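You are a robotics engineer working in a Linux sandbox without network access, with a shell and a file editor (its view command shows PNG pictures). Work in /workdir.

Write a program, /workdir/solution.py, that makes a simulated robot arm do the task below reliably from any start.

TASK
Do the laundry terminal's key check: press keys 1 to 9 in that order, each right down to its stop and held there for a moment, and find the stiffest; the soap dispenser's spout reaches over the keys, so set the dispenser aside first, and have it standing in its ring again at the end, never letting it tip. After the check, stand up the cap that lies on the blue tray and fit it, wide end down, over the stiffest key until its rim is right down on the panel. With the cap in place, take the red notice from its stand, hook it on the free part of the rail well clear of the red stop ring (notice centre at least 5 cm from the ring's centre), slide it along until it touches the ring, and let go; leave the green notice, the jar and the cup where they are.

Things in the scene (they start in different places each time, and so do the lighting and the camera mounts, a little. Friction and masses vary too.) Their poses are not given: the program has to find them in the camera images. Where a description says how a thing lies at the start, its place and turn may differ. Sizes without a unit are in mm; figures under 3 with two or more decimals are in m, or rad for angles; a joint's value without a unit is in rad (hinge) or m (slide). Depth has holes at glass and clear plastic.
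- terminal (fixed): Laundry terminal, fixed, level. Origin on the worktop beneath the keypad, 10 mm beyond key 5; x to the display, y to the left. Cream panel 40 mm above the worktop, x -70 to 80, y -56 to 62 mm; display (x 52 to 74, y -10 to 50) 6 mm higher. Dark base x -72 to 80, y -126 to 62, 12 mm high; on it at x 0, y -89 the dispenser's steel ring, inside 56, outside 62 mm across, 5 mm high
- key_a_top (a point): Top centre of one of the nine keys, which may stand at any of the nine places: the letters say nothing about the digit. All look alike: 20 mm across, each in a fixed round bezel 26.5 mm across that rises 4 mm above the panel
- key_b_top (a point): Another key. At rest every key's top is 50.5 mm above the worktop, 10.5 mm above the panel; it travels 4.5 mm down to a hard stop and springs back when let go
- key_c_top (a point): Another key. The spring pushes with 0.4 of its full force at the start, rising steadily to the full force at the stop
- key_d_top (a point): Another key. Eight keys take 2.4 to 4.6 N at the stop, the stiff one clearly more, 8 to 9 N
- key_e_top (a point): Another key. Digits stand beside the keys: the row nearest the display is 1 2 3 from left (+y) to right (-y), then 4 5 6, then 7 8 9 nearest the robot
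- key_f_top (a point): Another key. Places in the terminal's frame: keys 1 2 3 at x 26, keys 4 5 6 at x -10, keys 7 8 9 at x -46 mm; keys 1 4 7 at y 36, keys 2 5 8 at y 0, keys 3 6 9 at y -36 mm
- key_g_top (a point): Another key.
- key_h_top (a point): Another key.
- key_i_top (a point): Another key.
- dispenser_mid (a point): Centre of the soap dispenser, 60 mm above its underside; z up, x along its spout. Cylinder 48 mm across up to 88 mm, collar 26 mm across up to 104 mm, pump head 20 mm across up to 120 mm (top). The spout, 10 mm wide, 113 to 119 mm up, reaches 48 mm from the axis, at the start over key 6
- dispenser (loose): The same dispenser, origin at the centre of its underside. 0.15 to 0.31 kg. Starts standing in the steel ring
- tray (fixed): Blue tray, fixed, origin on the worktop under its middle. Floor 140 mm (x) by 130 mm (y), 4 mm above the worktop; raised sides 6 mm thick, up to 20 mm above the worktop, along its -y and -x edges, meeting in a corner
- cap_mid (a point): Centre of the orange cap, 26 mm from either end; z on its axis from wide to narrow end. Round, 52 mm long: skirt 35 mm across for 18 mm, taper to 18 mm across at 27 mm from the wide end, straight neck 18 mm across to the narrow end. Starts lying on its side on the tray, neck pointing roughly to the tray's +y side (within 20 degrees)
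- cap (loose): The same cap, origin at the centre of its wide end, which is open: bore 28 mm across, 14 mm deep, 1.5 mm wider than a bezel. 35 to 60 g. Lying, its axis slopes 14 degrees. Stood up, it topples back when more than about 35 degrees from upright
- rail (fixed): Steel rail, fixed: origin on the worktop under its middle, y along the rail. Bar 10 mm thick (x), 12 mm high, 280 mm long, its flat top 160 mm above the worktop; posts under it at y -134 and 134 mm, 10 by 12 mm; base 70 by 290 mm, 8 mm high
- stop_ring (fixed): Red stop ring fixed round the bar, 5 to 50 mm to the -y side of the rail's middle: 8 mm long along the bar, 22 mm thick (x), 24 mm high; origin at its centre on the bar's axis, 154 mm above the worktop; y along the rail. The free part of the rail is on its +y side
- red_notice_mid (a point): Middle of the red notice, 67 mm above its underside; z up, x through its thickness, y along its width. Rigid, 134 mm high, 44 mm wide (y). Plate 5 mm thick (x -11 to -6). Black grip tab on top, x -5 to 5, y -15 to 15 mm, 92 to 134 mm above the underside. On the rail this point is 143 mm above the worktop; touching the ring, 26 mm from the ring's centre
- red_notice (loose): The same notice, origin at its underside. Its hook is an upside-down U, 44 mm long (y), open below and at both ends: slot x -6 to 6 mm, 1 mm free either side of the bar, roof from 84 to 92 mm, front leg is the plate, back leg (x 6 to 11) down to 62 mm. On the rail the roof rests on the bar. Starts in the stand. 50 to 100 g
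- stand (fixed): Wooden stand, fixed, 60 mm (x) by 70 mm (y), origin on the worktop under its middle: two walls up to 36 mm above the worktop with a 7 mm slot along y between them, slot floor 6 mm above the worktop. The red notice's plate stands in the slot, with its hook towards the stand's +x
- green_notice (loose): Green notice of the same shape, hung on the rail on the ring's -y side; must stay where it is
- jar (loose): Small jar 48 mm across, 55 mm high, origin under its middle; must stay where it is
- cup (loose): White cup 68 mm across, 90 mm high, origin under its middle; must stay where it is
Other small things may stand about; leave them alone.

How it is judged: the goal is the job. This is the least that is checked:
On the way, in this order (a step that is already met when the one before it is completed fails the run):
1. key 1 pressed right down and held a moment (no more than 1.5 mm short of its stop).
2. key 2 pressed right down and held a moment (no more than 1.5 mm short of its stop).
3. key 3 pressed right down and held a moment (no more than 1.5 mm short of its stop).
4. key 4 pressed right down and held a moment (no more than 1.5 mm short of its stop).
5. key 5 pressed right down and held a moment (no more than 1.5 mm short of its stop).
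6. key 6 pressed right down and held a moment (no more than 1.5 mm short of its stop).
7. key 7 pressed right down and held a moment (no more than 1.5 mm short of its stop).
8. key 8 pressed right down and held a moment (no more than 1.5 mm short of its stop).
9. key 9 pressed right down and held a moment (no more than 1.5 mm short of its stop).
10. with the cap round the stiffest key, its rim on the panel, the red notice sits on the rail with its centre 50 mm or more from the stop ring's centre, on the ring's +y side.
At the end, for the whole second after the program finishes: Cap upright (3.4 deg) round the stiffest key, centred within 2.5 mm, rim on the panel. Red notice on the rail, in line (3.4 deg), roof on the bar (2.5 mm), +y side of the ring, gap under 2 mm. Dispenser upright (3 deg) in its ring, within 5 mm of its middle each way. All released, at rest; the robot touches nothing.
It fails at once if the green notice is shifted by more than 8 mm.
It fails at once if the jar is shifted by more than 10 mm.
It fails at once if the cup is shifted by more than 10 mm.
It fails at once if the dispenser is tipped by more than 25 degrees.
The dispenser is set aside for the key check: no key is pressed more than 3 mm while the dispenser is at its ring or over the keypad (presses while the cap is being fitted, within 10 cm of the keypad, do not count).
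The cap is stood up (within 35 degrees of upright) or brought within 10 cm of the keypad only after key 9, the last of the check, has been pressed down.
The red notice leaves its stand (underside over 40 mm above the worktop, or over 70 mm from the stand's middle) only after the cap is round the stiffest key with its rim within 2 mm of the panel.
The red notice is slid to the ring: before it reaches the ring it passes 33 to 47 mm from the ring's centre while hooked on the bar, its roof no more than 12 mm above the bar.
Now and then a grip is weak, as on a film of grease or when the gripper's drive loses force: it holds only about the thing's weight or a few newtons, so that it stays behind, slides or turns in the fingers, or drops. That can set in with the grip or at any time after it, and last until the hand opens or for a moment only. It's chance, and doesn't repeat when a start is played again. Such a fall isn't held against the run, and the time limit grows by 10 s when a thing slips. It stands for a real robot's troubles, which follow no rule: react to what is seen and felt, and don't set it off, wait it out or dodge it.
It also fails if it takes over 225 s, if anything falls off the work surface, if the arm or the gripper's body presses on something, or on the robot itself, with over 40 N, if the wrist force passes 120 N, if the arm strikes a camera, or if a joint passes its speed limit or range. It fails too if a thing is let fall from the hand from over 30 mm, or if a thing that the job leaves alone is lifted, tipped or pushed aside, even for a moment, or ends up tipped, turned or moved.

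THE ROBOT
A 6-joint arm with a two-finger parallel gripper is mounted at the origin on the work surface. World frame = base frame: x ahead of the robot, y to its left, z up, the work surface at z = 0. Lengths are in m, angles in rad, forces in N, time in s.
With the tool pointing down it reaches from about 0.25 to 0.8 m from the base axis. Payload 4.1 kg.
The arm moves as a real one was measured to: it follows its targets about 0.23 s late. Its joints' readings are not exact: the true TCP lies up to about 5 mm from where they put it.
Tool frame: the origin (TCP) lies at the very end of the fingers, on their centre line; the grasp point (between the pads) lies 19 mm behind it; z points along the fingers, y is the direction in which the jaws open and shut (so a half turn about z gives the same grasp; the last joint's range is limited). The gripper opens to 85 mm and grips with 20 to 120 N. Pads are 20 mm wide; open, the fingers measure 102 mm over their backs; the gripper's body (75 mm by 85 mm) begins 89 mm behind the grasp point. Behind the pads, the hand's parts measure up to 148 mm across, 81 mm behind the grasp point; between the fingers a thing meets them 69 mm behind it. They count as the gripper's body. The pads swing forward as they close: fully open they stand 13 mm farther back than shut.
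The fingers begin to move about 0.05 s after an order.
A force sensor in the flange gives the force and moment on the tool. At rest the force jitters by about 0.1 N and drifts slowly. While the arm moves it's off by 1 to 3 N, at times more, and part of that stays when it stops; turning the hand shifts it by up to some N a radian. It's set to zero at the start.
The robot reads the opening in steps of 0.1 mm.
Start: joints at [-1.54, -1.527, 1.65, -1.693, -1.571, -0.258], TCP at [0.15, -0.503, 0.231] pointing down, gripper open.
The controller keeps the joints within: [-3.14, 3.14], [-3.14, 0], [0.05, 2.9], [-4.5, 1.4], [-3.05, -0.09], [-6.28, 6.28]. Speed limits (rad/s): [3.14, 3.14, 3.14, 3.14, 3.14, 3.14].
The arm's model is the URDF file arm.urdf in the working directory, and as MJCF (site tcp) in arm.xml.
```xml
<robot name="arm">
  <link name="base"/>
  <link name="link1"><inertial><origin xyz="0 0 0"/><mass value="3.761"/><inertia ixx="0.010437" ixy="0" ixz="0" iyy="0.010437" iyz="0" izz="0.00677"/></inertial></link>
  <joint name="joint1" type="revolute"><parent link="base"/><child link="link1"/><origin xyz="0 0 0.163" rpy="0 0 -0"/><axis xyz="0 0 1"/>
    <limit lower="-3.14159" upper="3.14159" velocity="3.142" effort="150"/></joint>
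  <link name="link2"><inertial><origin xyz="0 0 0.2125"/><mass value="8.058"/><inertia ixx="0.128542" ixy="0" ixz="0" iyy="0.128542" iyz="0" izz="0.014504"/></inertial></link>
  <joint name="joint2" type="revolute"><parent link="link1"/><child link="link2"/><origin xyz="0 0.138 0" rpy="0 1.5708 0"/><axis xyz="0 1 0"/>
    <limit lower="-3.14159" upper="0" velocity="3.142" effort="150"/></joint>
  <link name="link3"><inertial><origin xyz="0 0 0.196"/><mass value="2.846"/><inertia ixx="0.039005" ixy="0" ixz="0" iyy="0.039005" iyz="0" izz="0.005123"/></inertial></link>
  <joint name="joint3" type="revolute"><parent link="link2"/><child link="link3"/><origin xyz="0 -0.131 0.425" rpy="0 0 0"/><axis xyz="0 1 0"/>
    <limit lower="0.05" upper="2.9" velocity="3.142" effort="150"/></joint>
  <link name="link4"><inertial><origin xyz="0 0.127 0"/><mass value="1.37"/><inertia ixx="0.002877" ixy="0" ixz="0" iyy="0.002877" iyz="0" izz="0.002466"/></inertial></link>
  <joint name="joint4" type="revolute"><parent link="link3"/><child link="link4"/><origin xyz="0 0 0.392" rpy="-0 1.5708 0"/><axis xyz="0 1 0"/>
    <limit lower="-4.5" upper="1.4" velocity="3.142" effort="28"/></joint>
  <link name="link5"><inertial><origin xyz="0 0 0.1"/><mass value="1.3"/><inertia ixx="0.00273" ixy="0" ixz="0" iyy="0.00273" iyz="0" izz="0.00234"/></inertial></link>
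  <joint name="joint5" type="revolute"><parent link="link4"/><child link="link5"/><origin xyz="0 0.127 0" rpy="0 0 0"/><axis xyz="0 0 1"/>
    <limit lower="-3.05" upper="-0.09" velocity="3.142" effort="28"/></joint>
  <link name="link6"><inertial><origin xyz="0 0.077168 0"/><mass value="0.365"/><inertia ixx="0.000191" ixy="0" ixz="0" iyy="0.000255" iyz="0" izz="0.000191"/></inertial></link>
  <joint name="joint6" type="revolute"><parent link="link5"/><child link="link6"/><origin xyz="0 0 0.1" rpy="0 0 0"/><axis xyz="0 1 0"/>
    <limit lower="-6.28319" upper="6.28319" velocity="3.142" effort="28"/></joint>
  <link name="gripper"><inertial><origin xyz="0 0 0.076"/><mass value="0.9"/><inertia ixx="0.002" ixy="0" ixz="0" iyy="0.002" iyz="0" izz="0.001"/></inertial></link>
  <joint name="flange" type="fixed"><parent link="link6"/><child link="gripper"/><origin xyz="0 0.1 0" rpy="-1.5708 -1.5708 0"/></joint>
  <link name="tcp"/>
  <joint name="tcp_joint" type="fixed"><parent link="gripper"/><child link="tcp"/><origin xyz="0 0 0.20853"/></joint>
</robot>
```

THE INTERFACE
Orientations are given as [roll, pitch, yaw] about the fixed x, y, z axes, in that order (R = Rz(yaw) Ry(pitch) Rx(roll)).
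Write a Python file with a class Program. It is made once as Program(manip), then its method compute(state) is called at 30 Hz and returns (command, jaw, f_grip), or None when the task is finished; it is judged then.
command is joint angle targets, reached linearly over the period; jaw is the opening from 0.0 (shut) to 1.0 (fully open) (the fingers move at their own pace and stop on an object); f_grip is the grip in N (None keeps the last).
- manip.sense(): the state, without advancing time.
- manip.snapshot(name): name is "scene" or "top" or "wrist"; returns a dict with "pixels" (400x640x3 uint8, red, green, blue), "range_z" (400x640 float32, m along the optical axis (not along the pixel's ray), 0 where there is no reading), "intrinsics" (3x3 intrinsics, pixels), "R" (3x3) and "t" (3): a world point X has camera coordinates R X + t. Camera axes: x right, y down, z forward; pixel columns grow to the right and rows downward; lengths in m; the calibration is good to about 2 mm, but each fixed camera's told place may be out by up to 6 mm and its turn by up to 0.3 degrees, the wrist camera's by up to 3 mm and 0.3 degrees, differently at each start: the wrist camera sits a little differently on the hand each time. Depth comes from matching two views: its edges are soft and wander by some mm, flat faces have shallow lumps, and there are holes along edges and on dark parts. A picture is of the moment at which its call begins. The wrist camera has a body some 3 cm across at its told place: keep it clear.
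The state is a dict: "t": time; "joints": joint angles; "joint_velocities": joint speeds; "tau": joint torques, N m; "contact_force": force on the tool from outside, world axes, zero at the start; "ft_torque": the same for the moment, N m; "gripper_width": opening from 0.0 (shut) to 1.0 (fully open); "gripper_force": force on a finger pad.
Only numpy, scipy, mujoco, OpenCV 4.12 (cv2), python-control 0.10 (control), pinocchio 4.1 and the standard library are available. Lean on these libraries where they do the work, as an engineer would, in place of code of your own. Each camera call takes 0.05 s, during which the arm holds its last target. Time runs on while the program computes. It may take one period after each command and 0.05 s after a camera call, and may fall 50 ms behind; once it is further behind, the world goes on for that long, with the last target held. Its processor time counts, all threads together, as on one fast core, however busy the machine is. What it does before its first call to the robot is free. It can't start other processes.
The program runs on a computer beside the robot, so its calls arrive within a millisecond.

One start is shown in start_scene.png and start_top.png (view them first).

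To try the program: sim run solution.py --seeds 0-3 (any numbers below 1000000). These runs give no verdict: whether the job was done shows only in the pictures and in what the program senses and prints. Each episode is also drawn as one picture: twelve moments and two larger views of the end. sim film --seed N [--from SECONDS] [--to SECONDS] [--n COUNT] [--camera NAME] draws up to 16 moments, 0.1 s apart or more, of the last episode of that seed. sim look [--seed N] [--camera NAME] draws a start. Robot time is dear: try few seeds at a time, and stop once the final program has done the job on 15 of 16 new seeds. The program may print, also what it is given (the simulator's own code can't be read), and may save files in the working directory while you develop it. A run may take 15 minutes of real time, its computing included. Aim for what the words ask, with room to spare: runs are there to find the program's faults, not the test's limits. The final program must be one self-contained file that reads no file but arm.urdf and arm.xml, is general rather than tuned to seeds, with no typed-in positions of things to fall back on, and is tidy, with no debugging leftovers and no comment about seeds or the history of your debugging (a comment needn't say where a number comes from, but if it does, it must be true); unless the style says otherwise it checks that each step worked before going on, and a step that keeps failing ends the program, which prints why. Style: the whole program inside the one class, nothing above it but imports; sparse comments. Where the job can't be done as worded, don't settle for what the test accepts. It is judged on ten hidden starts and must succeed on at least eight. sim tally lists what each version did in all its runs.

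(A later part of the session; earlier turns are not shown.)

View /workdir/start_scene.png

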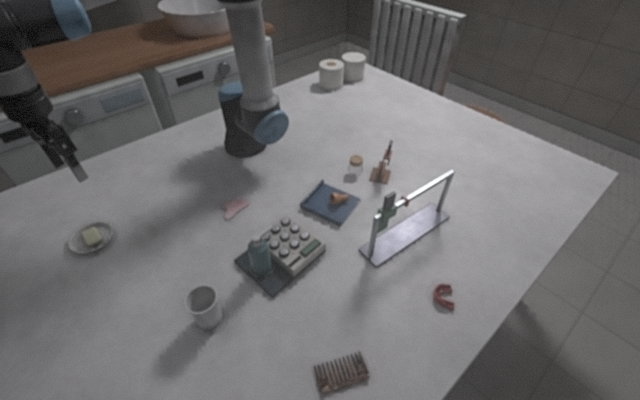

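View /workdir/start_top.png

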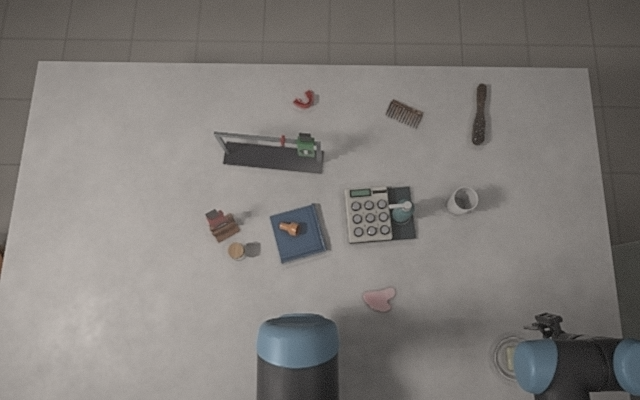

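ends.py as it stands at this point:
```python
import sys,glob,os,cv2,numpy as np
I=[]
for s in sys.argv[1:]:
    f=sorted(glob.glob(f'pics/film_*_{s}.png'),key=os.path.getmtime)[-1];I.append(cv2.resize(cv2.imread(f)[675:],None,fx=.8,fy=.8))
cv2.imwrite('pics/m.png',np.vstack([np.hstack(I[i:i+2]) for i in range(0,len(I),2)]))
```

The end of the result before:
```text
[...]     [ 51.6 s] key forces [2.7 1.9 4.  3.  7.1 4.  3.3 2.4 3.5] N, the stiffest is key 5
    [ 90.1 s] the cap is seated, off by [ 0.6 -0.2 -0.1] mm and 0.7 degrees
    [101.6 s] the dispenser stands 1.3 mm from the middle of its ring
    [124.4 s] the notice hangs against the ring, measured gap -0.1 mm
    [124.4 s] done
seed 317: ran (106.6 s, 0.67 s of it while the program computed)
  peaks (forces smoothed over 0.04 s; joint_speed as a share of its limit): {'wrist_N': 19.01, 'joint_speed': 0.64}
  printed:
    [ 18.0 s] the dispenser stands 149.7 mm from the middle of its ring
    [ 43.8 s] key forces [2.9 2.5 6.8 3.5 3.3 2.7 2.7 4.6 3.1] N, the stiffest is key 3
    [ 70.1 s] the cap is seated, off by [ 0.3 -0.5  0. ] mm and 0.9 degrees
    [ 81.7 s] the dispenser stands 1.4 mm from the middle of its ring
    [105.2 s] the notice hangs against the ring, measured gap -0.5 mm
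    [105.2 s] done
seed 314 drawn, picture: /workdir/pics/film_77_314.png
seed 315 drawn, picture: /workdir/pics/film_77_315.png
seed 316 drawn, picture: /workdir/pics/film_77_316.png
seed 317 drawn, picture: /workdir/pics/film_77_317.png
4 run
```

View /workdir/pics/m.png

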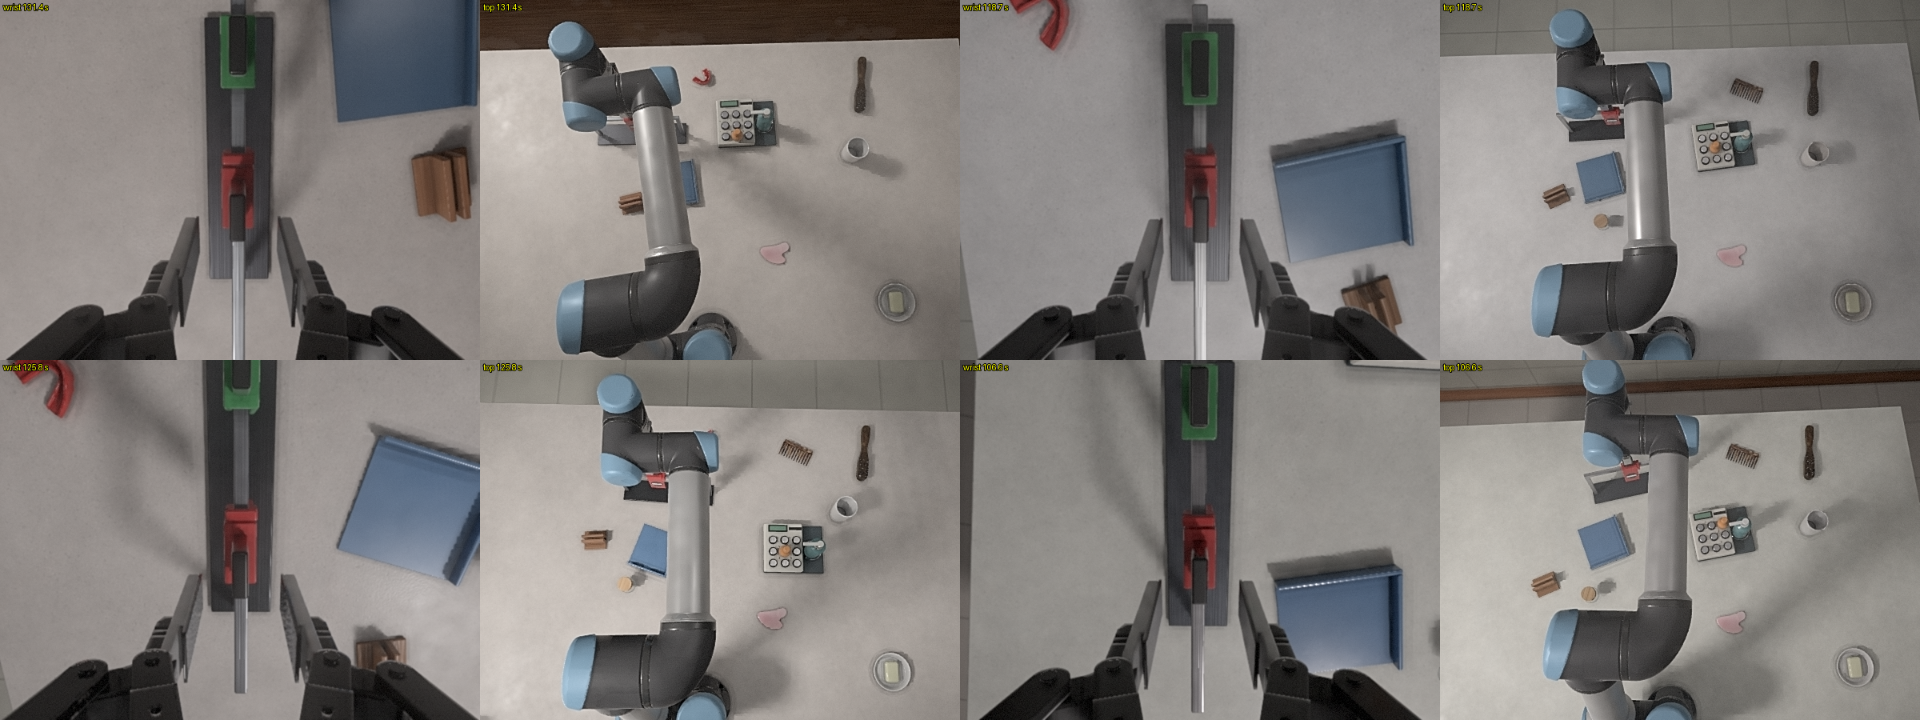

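```bash
cd /workdir && f=$(sim film --seed 316 --from 11.5 --to 20.5 --n 16 --camera scene | awk '{print $2}'); cp $f pics/f.png; sim run solution.py --seeds 318-321 && python ends.py 318 319 320 321
```

View /workdir/pics/f.png

View /workdir/pics/m.png

```text
seed 318: ran (107.21 s, 0.68 s of it while the program computed)
  peaks (forces smoothed over 0.04 s; joint_speed as a share of its limit): {'wrist_N': 17.55, 'joint_speed': 0.65}
  printed:
    [ 17.9 s] the dispenser stands 149.4 mm from the middle of its ring
    [ 45.1 s] key forces [3.7 3.  3.  3.6 2.2 3.  2.8 7.1 2.4] N, the stiffest is key 8
    [ 71.3 s] the cap is seated, off by [ 0.8  0.  -0.3] mm and 0.5 degrees
    [ 82.8 s] the dispenser stands 0.9 mm from the middle of its ring
    [105.9 s] the notice hangs against the ring, measured gap -0.9 mm
    [105.9 s] done
seed 319: ran (118.51 s, 2.31 s of it while the program computed)
  peaks (forces smoothed over 0.04 s; joint_speed as a share of its limit): {'wrist_N': 37.85, 'joint_speed': 0.65}
  printed:
    [ 11.1 s] setting the dispenser aside: the grip does not hold
    [ 25.2 s] the dispenser stands 151.3 mm from the middle of its ring
    [ 50.7 s] key forces [2.9 3.1 3.2 4.2 2.4 3.1 7.  2.3 3.9] N, the stiffest is key 7
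    [ 74.8 s] the cap is seated, off by [ 1.2  0.1 -0.1] mm and 1.0 degrees
    [ 86.7 s] the dispenser stands 2.6 mm from the middle of its ring
    [103.5 s] hanging the notice: it ran into something
    [117.2 s] the notice hangs against the ring, measured gap -1.0 mm
    [117.2 s] done
seed 320: ran (120.55 s, 1.05 s of it while the program computed)
  peaks (forces smoothed over 0.04 s; joint_speed as a share of its limit): {'wrist_N': 18.79, 'joint_speed': 0.66}
  printed:
    [ 17.8 s] the dispenser stands 151.2 mm from the middle of its ring
    [ 43.9 s] key forces [2.5 2.9 3.4 4.3 2.9 7.2 1.9 3.3 2.6] N, the stiffest is key 6
    [ 60.0 s] fitting the cap: it slipped out of the fingers
    [ 83.7 s] the cap is seated, off by [ 0.1 -0.6 -0.4] mm and 0.1 degrees
    [ 95.4 s] the dispenser stands 1.3 mm from the middle of its ring
    [119.2 s] the notice hangs against the ring, measured gap -0.7 mm
    [119.2 s] done
seed 321: ran (106.55 s, 1.32 s of it while the program computed)
  peaks (forces smoothed over 0.04 s; joint_speed as a share of its limit): {'wrist_N': 19.93, 'joint_speed': 0.66}
  printed:
    [ 17.9 s] the dispenser stands 149.6 mm from the middle of its ring
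    [ 43.9 s] key forces [7.1 3.6 2.1 3.2 3.2 3.3 4.2 2.6 2.6] N, the stiffest is key 1
    [ 70.5 s] the cap is seated, off by [ 0.4 -0.7 -0.5] mm and 1.0 degrees
    [ 82.4 s] the dispenser stands 1.2 mm from the middle of its ring
    [105.2 s] the notice hangs against the ring, measured gap -0.7 mm
    [105.2 s] done
seed 318 drawn, picture: /workdir/pics/film_81_318.png
seed 319 drawn, picture: /workdir/pics/film_81_319.png
seed 320 drawn, picture: /workdir/pics/film_81_320.png
seed 321 drawn, picture: /workdir/pics/film_81_321.png
4 run
```

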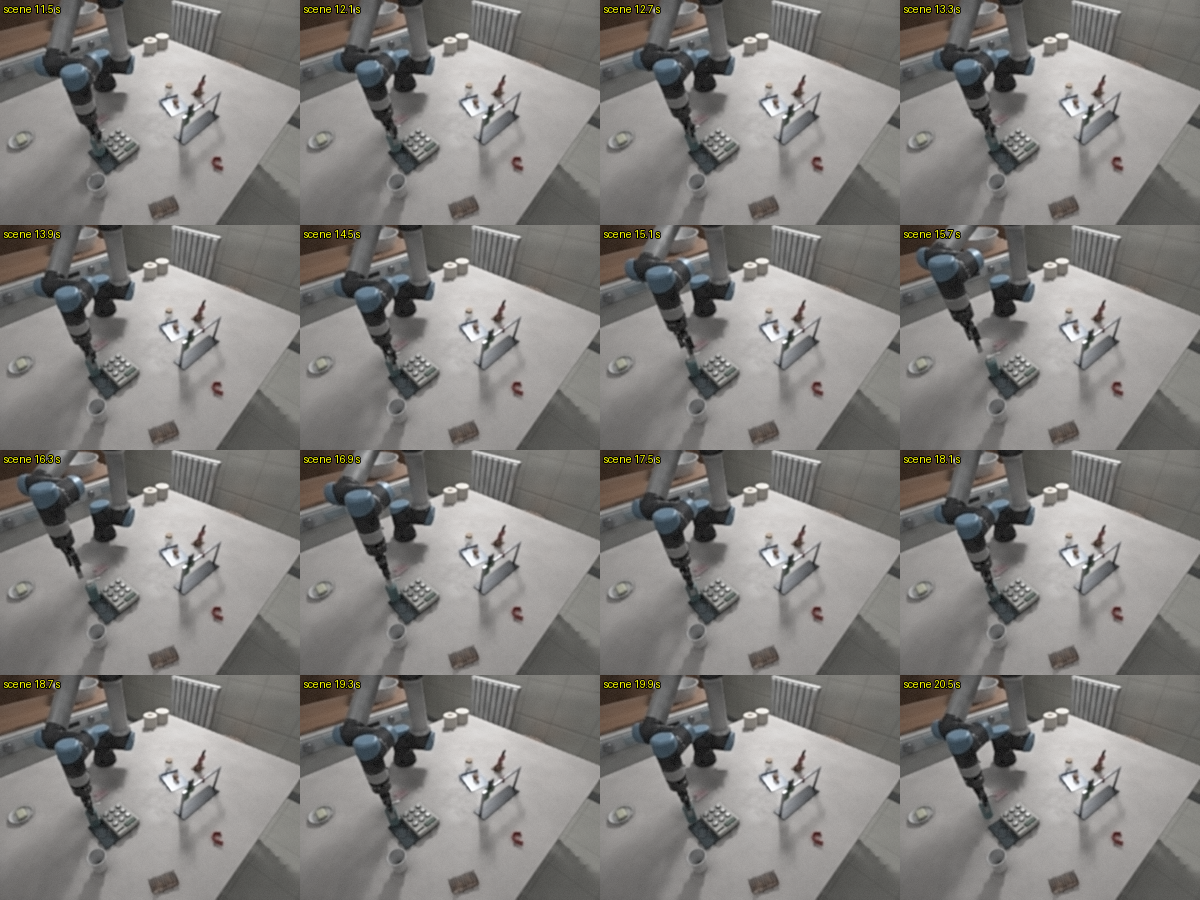

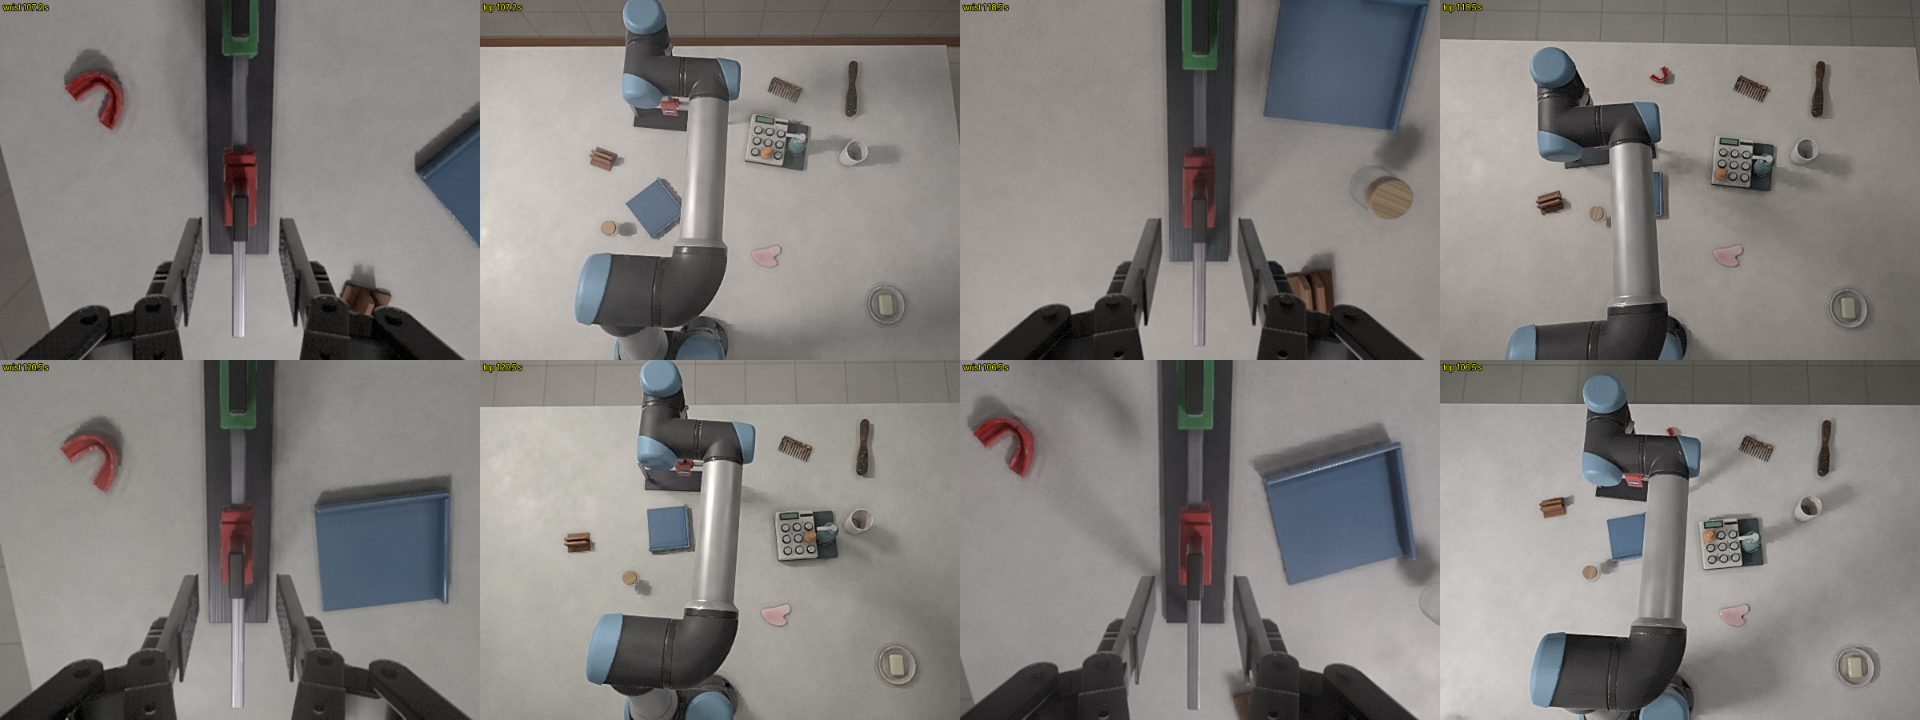

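```bash
cd /workdir && f=$(sim film --seed 319 --from 98.5 --to 106 --n 16 --camera wrist | awk '{print $2}'); cp $f pics/f.png
```

View /workdir/pics/f.png

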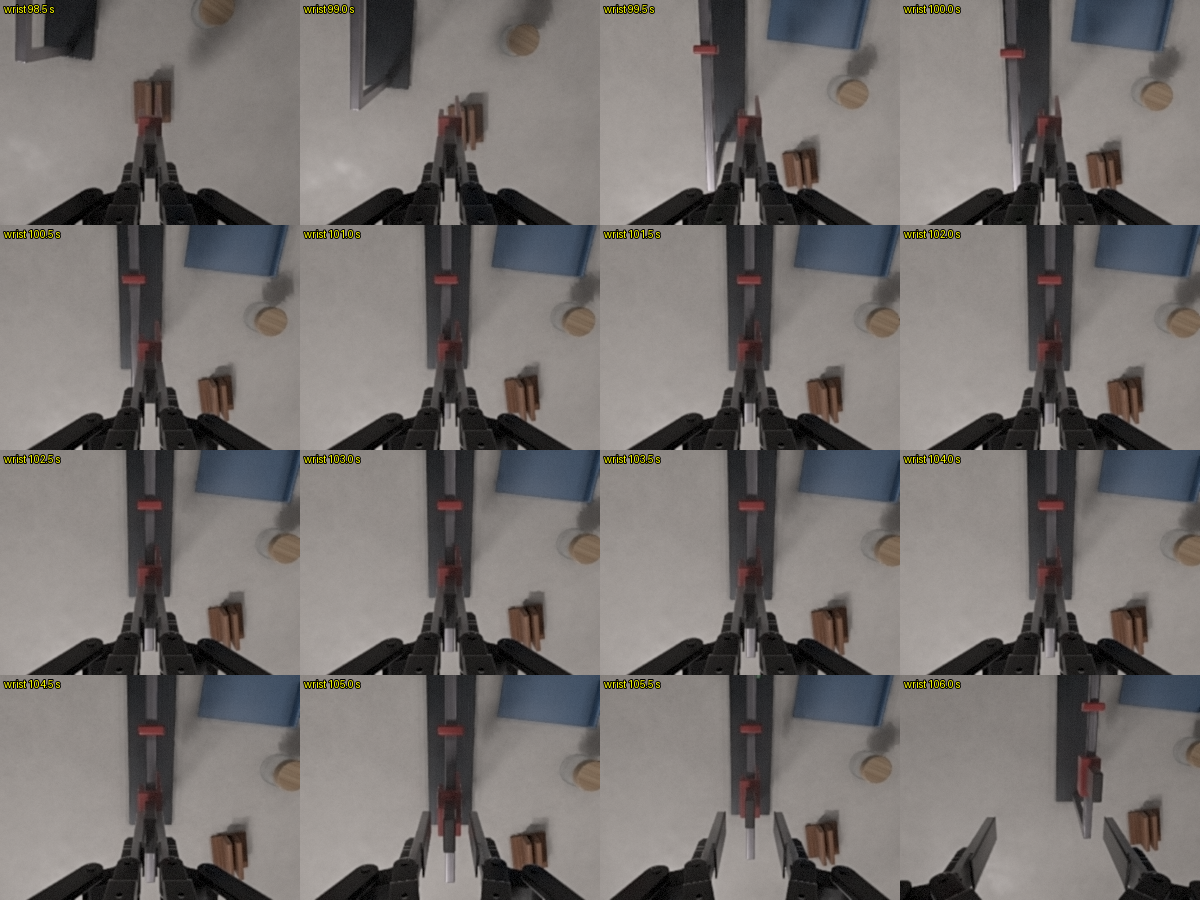

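```bash
cd /workdir && f=$(sim film --seed 319 --from 95.5 --to 103.5 --n 6 --camera wrist | awk '{print $2}'); cp $f pics/f.png; f=$(sim film --seed 319 --from 102.6 --to 104.1 --n 16 --camera wrist | awk '{print $2}'); cp $f pics/g.png; f=$(sim film --seed 319 --from 110 --to 113 --n 4 --camera wrist | awk '{print $2}'); cp $f pics/h.png; cat dev.py > devi.py && cat >> devi.py <<'EOF'
    def job(s):
        yield from s.attempt("t", s.find_terminal, 3)
        yield from s.attempt("r", s.find_rail, 3)
        s.last_place=s.stand
        yield from s.attempt("n", s.hang_notice, 2)
EOF
sim run devi.py --seeds 319; cat lg.py
```

View /workdir/pics/f.png

```text
seed 319: ran (31.11 s, 0.21 s of it while the program computed)
  peaks (forces smoothed over 0.04 s; joint_speed as a share of its limit): {'wrist_N': 6.4, 'joint_speed': 0.66}
  printed:
    [  6.8 s] #5 mount [ 1.  -1.4  0.2] r[-0.2  0.1  0. ] term [ 532.5 -212.    -1.6] r[ 0.1  0.  -6.2]
    [ 10.2 s] #6 ring [566.7 163.6 151.8] r[0. 0. 7.]
    [ 11.2 s] #7 ring [566.3 163.7 151.8] r[0.  0.  7.3]
    [ 13.8 s] #9 on_rail? [-130.3  177.2  -70.8] r[0.2 3.5 8.9]
    [ 17.3 s] #10 grip d [1.  0.6 0.2] r[0. 0. 0.] w 7.6 f 50
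    [ 17.9 s] #10 on_rail? [-130.3  177.2  -70.8] r[0.2 3.5 8.9]
    [ 19.6 s] #11 grip d [-0.9  0.1  0.1] r[0. 0. 0.] w 7.6 f 50
    [ 21.0 s] #11 feel False 15.9 of 16.0
    [ 22.7 s] #11 feel False 7.0 of 7.0
    [ 24.7 s] #11 feel True 2.7 of 7.0
    [ 24.9 s] #12 grip d [ 0.7 -0.4 -0.1] r[0. 0. 0.] w 7.6 f 50
    [ 24.9 s] #12 on_rail? [ 0.9 48.7  0.2] r[ 0. -0. -0.]
    [ 28.5 s] #12 feel True 4.5 of 9.0
    [ 29.8 s] #13 on_rail? [ 0.4 -1.1 -0.1] r[0.  0.3 1.4]
    [ 29.8 s] #13 the notice hangs against the ring, measured gap -1.1 mm
    data/r_508472.pkl 14 snaps; wall 91 in snaps 10 compute 0.8
seed 319 drawn, picture: /workdir/pics/film_82_319.png
1 run
import sys,pickle,numpy as np
np.set_printoptions(precision=1,suppress=True,linewidth=200)
log,S,V=pickle.load(open('data/r_%s.pkl'%sys.argv[1],'rb'))
for l in [l for l in log if float(sys.argv[2])<=l['t']<=float(sys.argv[3])][::int(sys.argv[4])]:
    print('%.2f'%l['t'],l['T'][:3,3]*1000,(l['Tc']-l['T'])[:3,3]*1000,l['contact_force'],'%.1f %.0f'%(l['gripper_width']*85,l['gripper_force']),'/'.join(l['w'][2:-1][-3:]))
```

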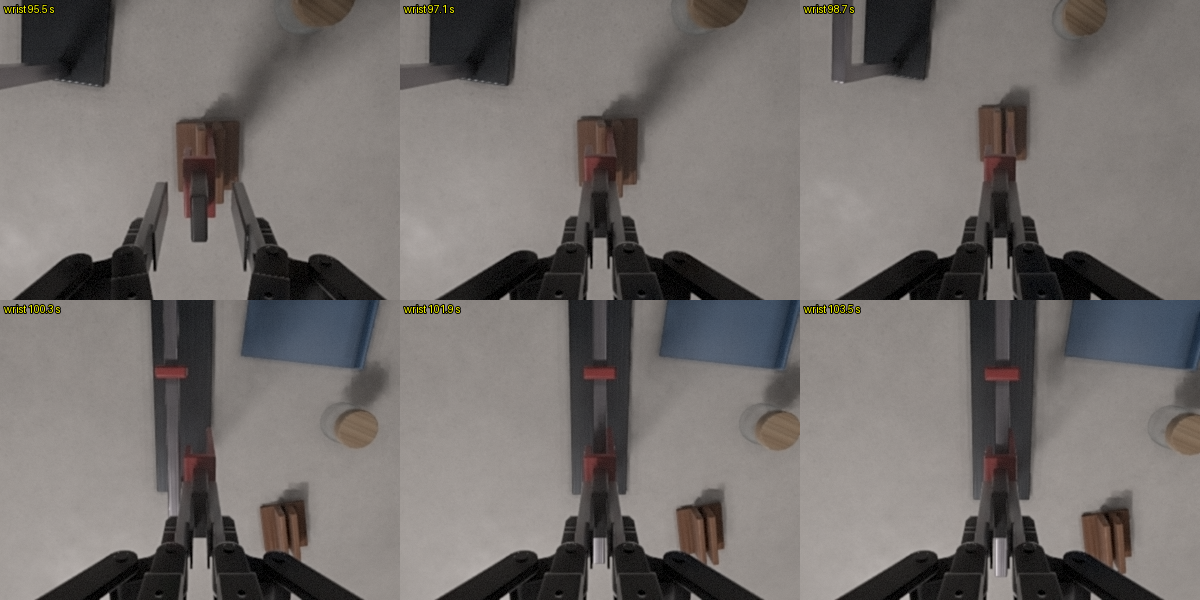

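```bash
cd /workdir && python -c "
import cv2,numpy as np
g=cv2.imread('pics/g.png');f=cv2.imread('pics/f.png')
a=np.hstack([cv2.resize(g[r*225+40:r*225+220,c*300+130:c*300+170],None,fx=3,fy=3,interpolation=2) for r in range(4) for c in range(4)])
b=np.hstack([cv2.resize(f[r*300+53:r*300+293,c*400+173:c*400+227],(120,540),interpolation=2) for r in range(2) for c in range(3)])
b=np.pad(b,((0,0),(0,a.shape[1]-b.shape[1]),(0,0)))
cv2.imwrite('pics/m.png',(np.vstack([a,b])*1.6).clip(0,255))"; python lg.py 508472 22.4 24.9 3
```

View /workdir/pics/m.png

```text
22.41 [556.7 237.3 195. ] [ 0.   0.  -1.4] [-0.3  0.3 -0.4] 7.6 50 hook/feel/feel
22.51 [556.7 237.3 194.1] [ 0.   0.  -0.6] [-0.2  0.  -0.4] 7.6 50 hook/feel/feel
22.61 [556.7 237.4 193.6] [ 0.  -0.  -0.1] [-0.2  0.4 -0.5] 7.6 50 hook/feel/feel
22.71 [556.7 237.3 193.5] [0. 0. 0.] [-0.1  0.2 -0.3] 7.6 50 hook/feel/feel
22.81 [556.7 237.3 193.5] [ 0.   0.  -1.8] [-0.5  0.2 -0.4] 7.6 50 hook/move/follow
22.91 [556.8 237.4 192.7] [-0.  -0.  -3.8] [-0.2  0.5 -0.1] 7.6 50 hook/move/follow
23.01 [556.8 237.4 190.3] [ 0.   0.  -4.3] [-0.1  0.3 -0.4] 7.6 50 hook/move/follow
23.11 [556.7 237.3 187.6] [ 0.   0.  -4.4] [-0.1  0.7 -0.5] 7.6 50 hook/move/follow
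23.21 [556.8 237.4 184.9] [ 0.  -0.  -4.5] [-0.8 -0.1 -0.6] 7.6 50 hook/move/follow
23.31 [556.8 237.4 182.1] [ 0.  -0.  -3.5] [-0.1  0.3 -0.9] 7.6 50 hook/move/follow
23.41 [556.7 237.3 179.6] [ 0.1  0.  -1.1] [-0.6  0.1  0.3] 7.6 50 tare/settle/wait
23.51 [556.7 237.3 178.7] [ 0.1  0.  -0.2] [-0.6  0.1 -0.2] 7.6 50 feel/tare/settle
23.61 [556.7 237.3 178.6] [ 0.  0. -0.] [-0.5  0.3 -0.4] 7.6 50 feel/tare/force
23.71 [556.7 237.3 178.5] [0. 0. 0.] [-0.5  0.2 -0.1] 7.6 50 feel/tare/force
23.81 [556.8 237.4 178.5] [ 0.  -0.  -0.5] [-0.4  0.3 -0.2] 7.6 50 rest_on_bar/feel/feel
23.91 [556.8 237.3 178.2] [ 0.   0.  -0.7] [-0.6  0.2 -0.3] 7.6 50 rest_on_bar/feel/feel
24.01 [556.7 237.3 177.8] [ 0.   0.  -0.7] [-0.4  0.1 -0.4] 7.6 50 rest_on_bar/feel/feel
24.11 [556.8 237.4 177.3] [ 0.   0.  -0.7] [-0.   0.2  0.1] 7.6 50 rest_on_bar/feel/feel
24.21 [556.8 237.3 176.8] [ 0.   0.  -0.7] [-0.4  0.2 -0.5] 7.6 50 rest_on_bar/feel/feel
24.31 [556.7 237.3 176.3] [ 0.   0.  -0.7] [-0.1  0.7 -0.5] 7.6 50 rest_on_bar/feel/feel
24.41 [556.8 237.3 175.9] [-0.   0.  -0.8] [-0.8 -0.1  2.8] 7.6 50 rest_on_bar/feel/feel
24.51 [556.9 237.4 175.7] [-0.2 -0.   0. ] [-1.2 -0.3  6.4] 7.6 50 feel/feel/wait
24.61 [556.9 237.4 175.8] [-0.1 -0.  -0.1] [-0.1  0.6  1.6] 7.6 50 feel/feel/wait
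24.71 [556.9 237.4 175.9] [-0.1 -0.  -0.2] [0.2 0.4 1.4] 7.6 50 feel/feel/wait
24.81 [556.9 237.4 175.9] [-0.1 -0.  -0.1] [0.  0.5 1.2] 7.6 50 inspect_grip/settle/wait
[ WARN:0@0.322] global loadsave.cpp:1063 imwrite_ Unsupported depth image for selected encoder is fallbacked to CV_8U.
```

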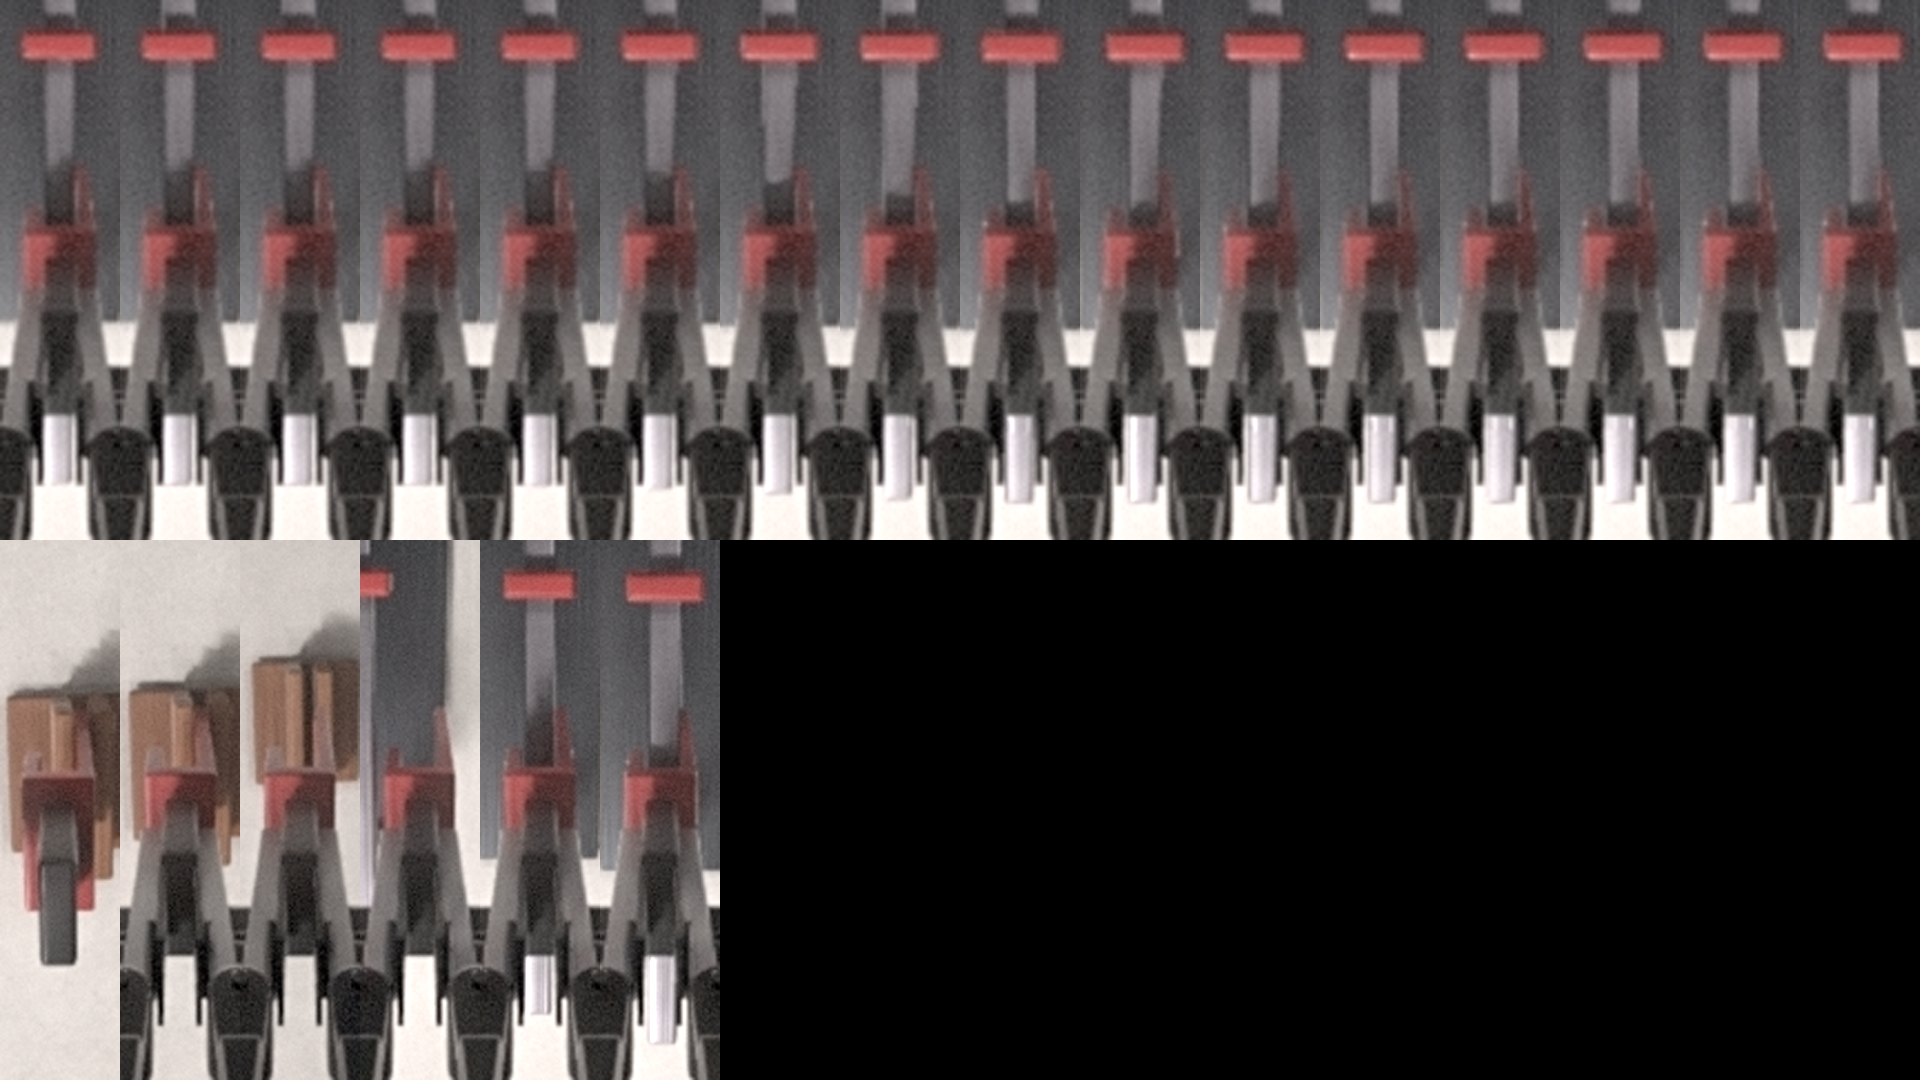

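```bash
cd /workdir && sim run solution.py --seeds 322-324 && sim run solution.py --seeds 325-326 && python ends.py 322 323 324 325 326 300
```

View /workdir/pics/m.png

```text
seed 322: ran (118.38 s, 2.43 s of it while the program computed)
  peaks (forces smoothed over 0.04 s; joint_speed as a share of its limit): {'wrist_N': 17.97, 'joint_speed': 0.66}
  printed:
    [ 17.9 s] the dispenser stands 151.4 mm from the middle of its ring
    [ 44.7 s] key forces [2.7 2.8 2.9 3.2 7.3 3.1 4.5 3.4 2.8] N, the stiffest is key 5
    [ 82.1 s] the cap is seated, off by [ 0.6  0.6 -0.4] mm and 0.6 degrees
    [ 93.9 s] the dispenser stands 1.1 mm from the middle of its ring
    [117.0 s] the notice hangs against the ring, measured gap -0.8 mm
    [117.0 s] done
seed 323: ran (107.26 s, 0.69 s of it while the program computed)
  peaks (forces smoothed over 0.04 s; joint_speed as a share of its limit): {'wrist_N': 16.96, 'joint_speed': 0.66}
  printed:
    [ 19.2 s] the dispenser stands 209.6 mm from the middle of its ring
    [ 45.7 s] key forces [3.2 2.7 2.6 3.1 3.3 2.8 4.2 7.4 2.2] N, the stiffest is key 8
    [ 70.1 s] the cap is seated, off by [ 0.7 -0.5 -0.1] mm and 1.0 degrees
    [ 83.1 s] the dispenser stands 0.7 mm from the middle of its ring
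    [105.9 s] the notice hangs against the ring, measured gap -0.4 mm
    [105.9 s] done
seed 324: ran (106.67 s, 0.8 s of it while the program computed)
  peaks (forces smoothed over 0.04 s; joint_speed as a share of its limit): {'wrist_N': 17.04, 'joint_speed': 0.65}
  printed:
    [ 18.0 s] the dispenser stands 149.4 mm from the middle of its ring
    [ 44.8 s] key forces [2.8 3.  3.3 3.6 2.2 3.4 2.2 2.8 7.4] N, the stiffest is key 9
    [ 70.8 s] the cap is seated, off by [ 0.1 -0.4 -0.5] mm and 0.5 degrees
    [ 82.6 s] the dispenser stands 1.1 mm from the middle of its ring
    [105.3 s] the notice hangs against the ring, measured gap -0.9 mm
    [105.3 s] done
seed 322 drawn, picture: /workdir/pics/film_85_322.png
seed 323 drawn, picture: /workdir/pics/film_85_323.png
seed 324 drawn, picture: /workdir/pics/film_85_324.png
3 run
seed 325: ran (105.69 s, 0.76 s of it while the program computed)
  peaks (forces smoothed over 0.04 s; joint_speed as a share of its limit): {'wrist_N': 18.53, 'joint_speed': 0.65}
  printed:
    [ 17.9 s] the dispenser stands 151.2 mm from the middle of its ring
    [ 43.6 s] key forces [2.2 7.6 2.9 2.2 3.7 3.4 2.9 2.7 3.2] N, the stiffest is key 2
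    [ 70.4 s] the cap is seated, off by [ 1.1  0.2 -0.2] mm and 1.1 degrees
    [ 82.1 s] the dispenser stands 0.8 mm from the middle of its ring
    [104.3 s] the notice hangs against the ring, measured gap -0.8 mm
    [104.3 s] done
seed 326: ran (124.09 s, 1.74 s of it while the program computed)
  peaks (forces smoothed over 0.04 s; joint_speed as a share of its limit): {'wrist_N': 18.33, 'joint_speed': 0.66}
  printed:
    [ 11.0 s] setting the dispenser aside: the grip does not hold
    [ 18.4 s] setting the dispenser aside: the grip does not hold
    [ 32.7 s] the dispenser stands 149.7 mm from the middle of its ring
    [ 59.0 s] key forces [6.9 3.5 2.3 2.8 4.2 2.9 2.9 3.1 2.6] N, the stiffest is key 1
    [ 85.3 s] the cap is seated, off by [ 0.   0.2 -0.8] mm and 0.6 degrees
    [ 98.3 s] the dispenser stands 1.2 mm from the middle of its ring
    [122.7 s] the notice hangs against the ring, measured gap 0.3 mm
    [122.7 s] done
seed 325 drawn, picture: /workdir/pics/film_87_325.png
seed 326 drawn, picture: /workdir/pics/film_87_326.png
2 run
```

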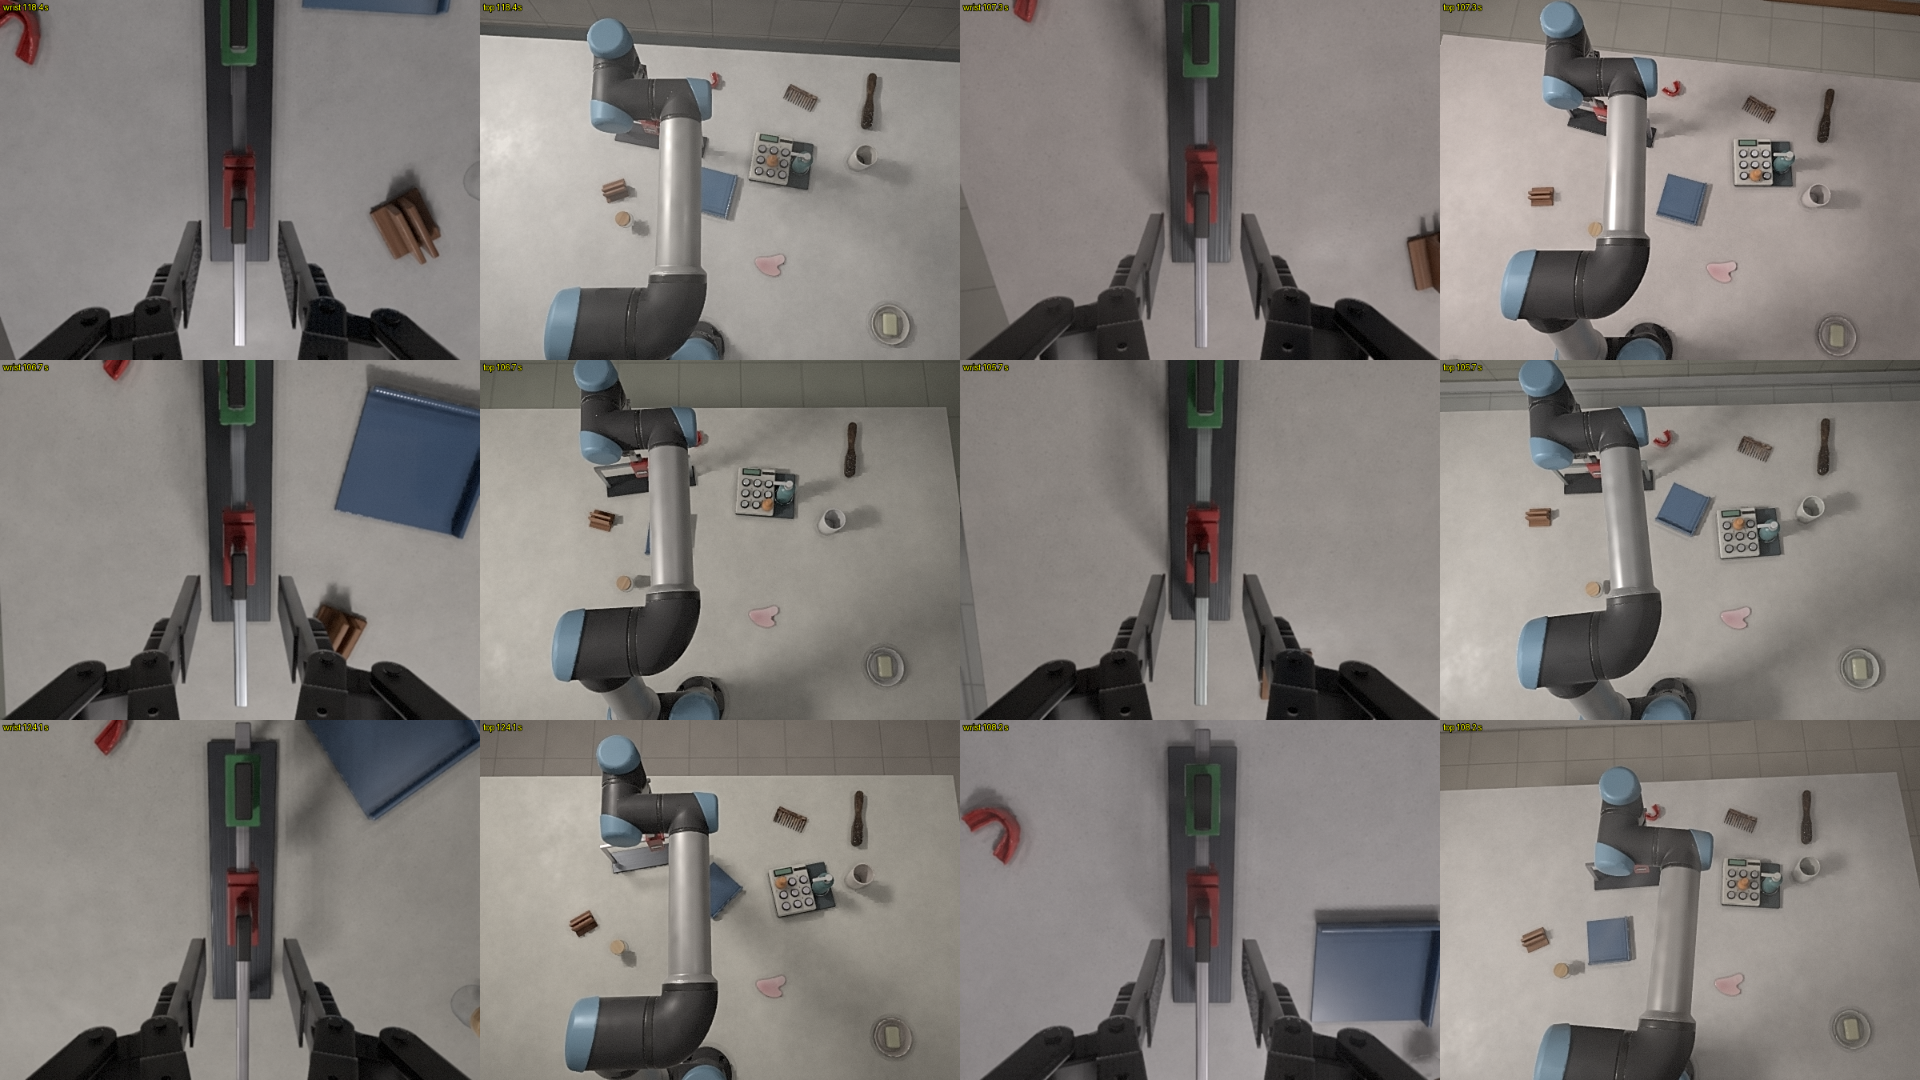

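```bash
cd /workdir && sim tally | grep -i -A3 "solution" | cut -c1-260 | tail -40; python -c "
import ast;t=ast.parse(open('solution.py').read());print([type(n).__name__ for n in t.body])"; grep -n -i "seed\|debug\|open(\|pickle\|print(" solution.py; wc -l solution.py; f=$(sim film --seed 320 --from 59.2 --to 60.6 --n 8 --camera wrist | awk '{print $2}'); cp $f pics/f.png
```

View /workdir/pics/f.png

```text
version 12, solution.py: 4 runs, on seeds 100-103; peak wrist force 20 N, highest fall 0 mm, largest shift of a thing to be left alone 0 mm
version 13, devi.py: 16 runs, on seeds 100,200-214; peak wrist force 2 N, highest fall 0 mm, largest shift of a thing to be left alone 0 mm
version 14, solution.py: 4 runs, on seeds 300-303; peak wrist force 19 N, highest fall 0 mm, largest shift of a thing to be left alone 0 mm
version 15, devi.py: 1 runs, on seeds 301; peak wrist force 20 N, highest fall 0 mm, largest shift of a thing to be left alone 0 mm
version 16, solution.py: 8 runs, on seeds 301,304-310; peak wrist force 22 N, highest fall 12 mm, largest shift of a thing to be left alone 0 mm
version 17, devi.py: 2 runs, on seeds 309-310; peak wrist force 19 N, highest fall 0 mm, largest shift of a thing to be left alone 0 mm
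version 18, solution.py as it stands: 17 runs, on seeds 310-326; peak wrist force 38 N, highest fall 0 mm, largest shift of a thing to be left alone 0 mm
version 19, devi.py: 1 runs, on seeds 319; peak wrist force 6 N, highest fall 0 mm, largest shift of a thing to be left alone 0 mm
['ImportFrom', 'ImportFrom', 'ImportFrom', 'Import', 'Import', 'Import', 'ImportFrom', 'ImportFrom', 'ImportFrom', 'ImportFrom', 'ImportFrom', 'ClassDef']
77:        print(f"[{self.state['t']:5.1f} s] {text}")
1367 solution.py
```

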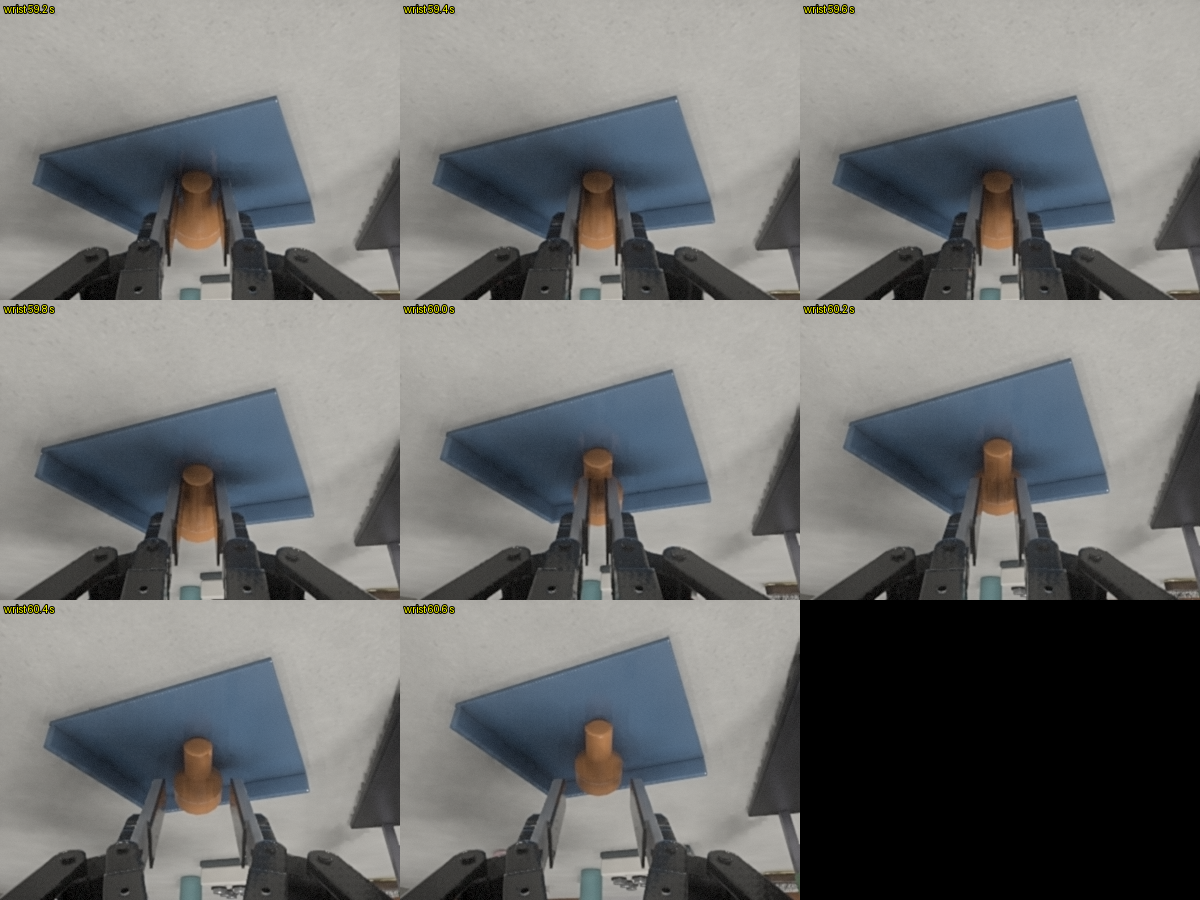

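```bash
cd /workdir && sim tally | cut -c1-230
```

```text
versions 1-7: 18 runs
version 8, devi.py: 4 runs, on seeds 0-1,3-4; peak wrist force 6 N, highest fall 126 mm, largest shift of a thing to be left alone 2 mm
version 9, devi.py: 4 runs, on seeds 0-1,3-4; peak wrist force 14 N, highest fall 82 mm, largest shift of a thing to be left alone 0 mm
version 10, devi.py: 4 runs, on seeds 0-1,3-4; peak wrist force 21 N, highest fall 81 mm, largest shift of a thing to be left alone 0 mm
version 11, devi.py: 4 runs, on seeds 0-1,3-4; peak wrist force 12 N, highest fall 2 mm, largest shift of a thing to be left alone 0 mm
version 12, solution.py: 4 runs, on seeds 100-103; peak wrist force 20 N, highest fall 0 mm, largest shift of a thing to be left alone 0 mm
version 13, devi.py: 16 runs, on seeds 100,200-214; peak wrist force 2 N, highest fall 0 mm, largest shift of a thing to be left alone 0 mm
version 14, solution.py: 4 runs, on seeds 300-303; peak wrist force 19 N, highest fall 0 mm, largest shift of a thing to be left alone 0 mm
version 15, devi.py: 1 runs, on seeds 301; peak wrist force 20 N, highest fall 0 mm, largest shift of a thing to be left alone 0 mm
version 16, solution.py: 8 runs, on seeds 301,304-310; peak wrist force 22 N, highest fall 12 mm, largest shift of a thing to be left alone 0 mm
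version 17, devi.py: 2 runs, on seeds 309-310; peak wrist force 19 N, highest fall 0 mm, largest shift of a thing to be left alone 0 mm
version 18, solution.py as it stands: 17 runs, on seeds 310-326; peak wrist force 38 N, highest fall 0 mm, largest shift of a thing to be left alone 0 mm
version 19, devi.py: 1 runs, on seeds 319; peak wrist force 6 N, highest fall 0 mm, largest shift of a thing to be left alone 0 mm
```

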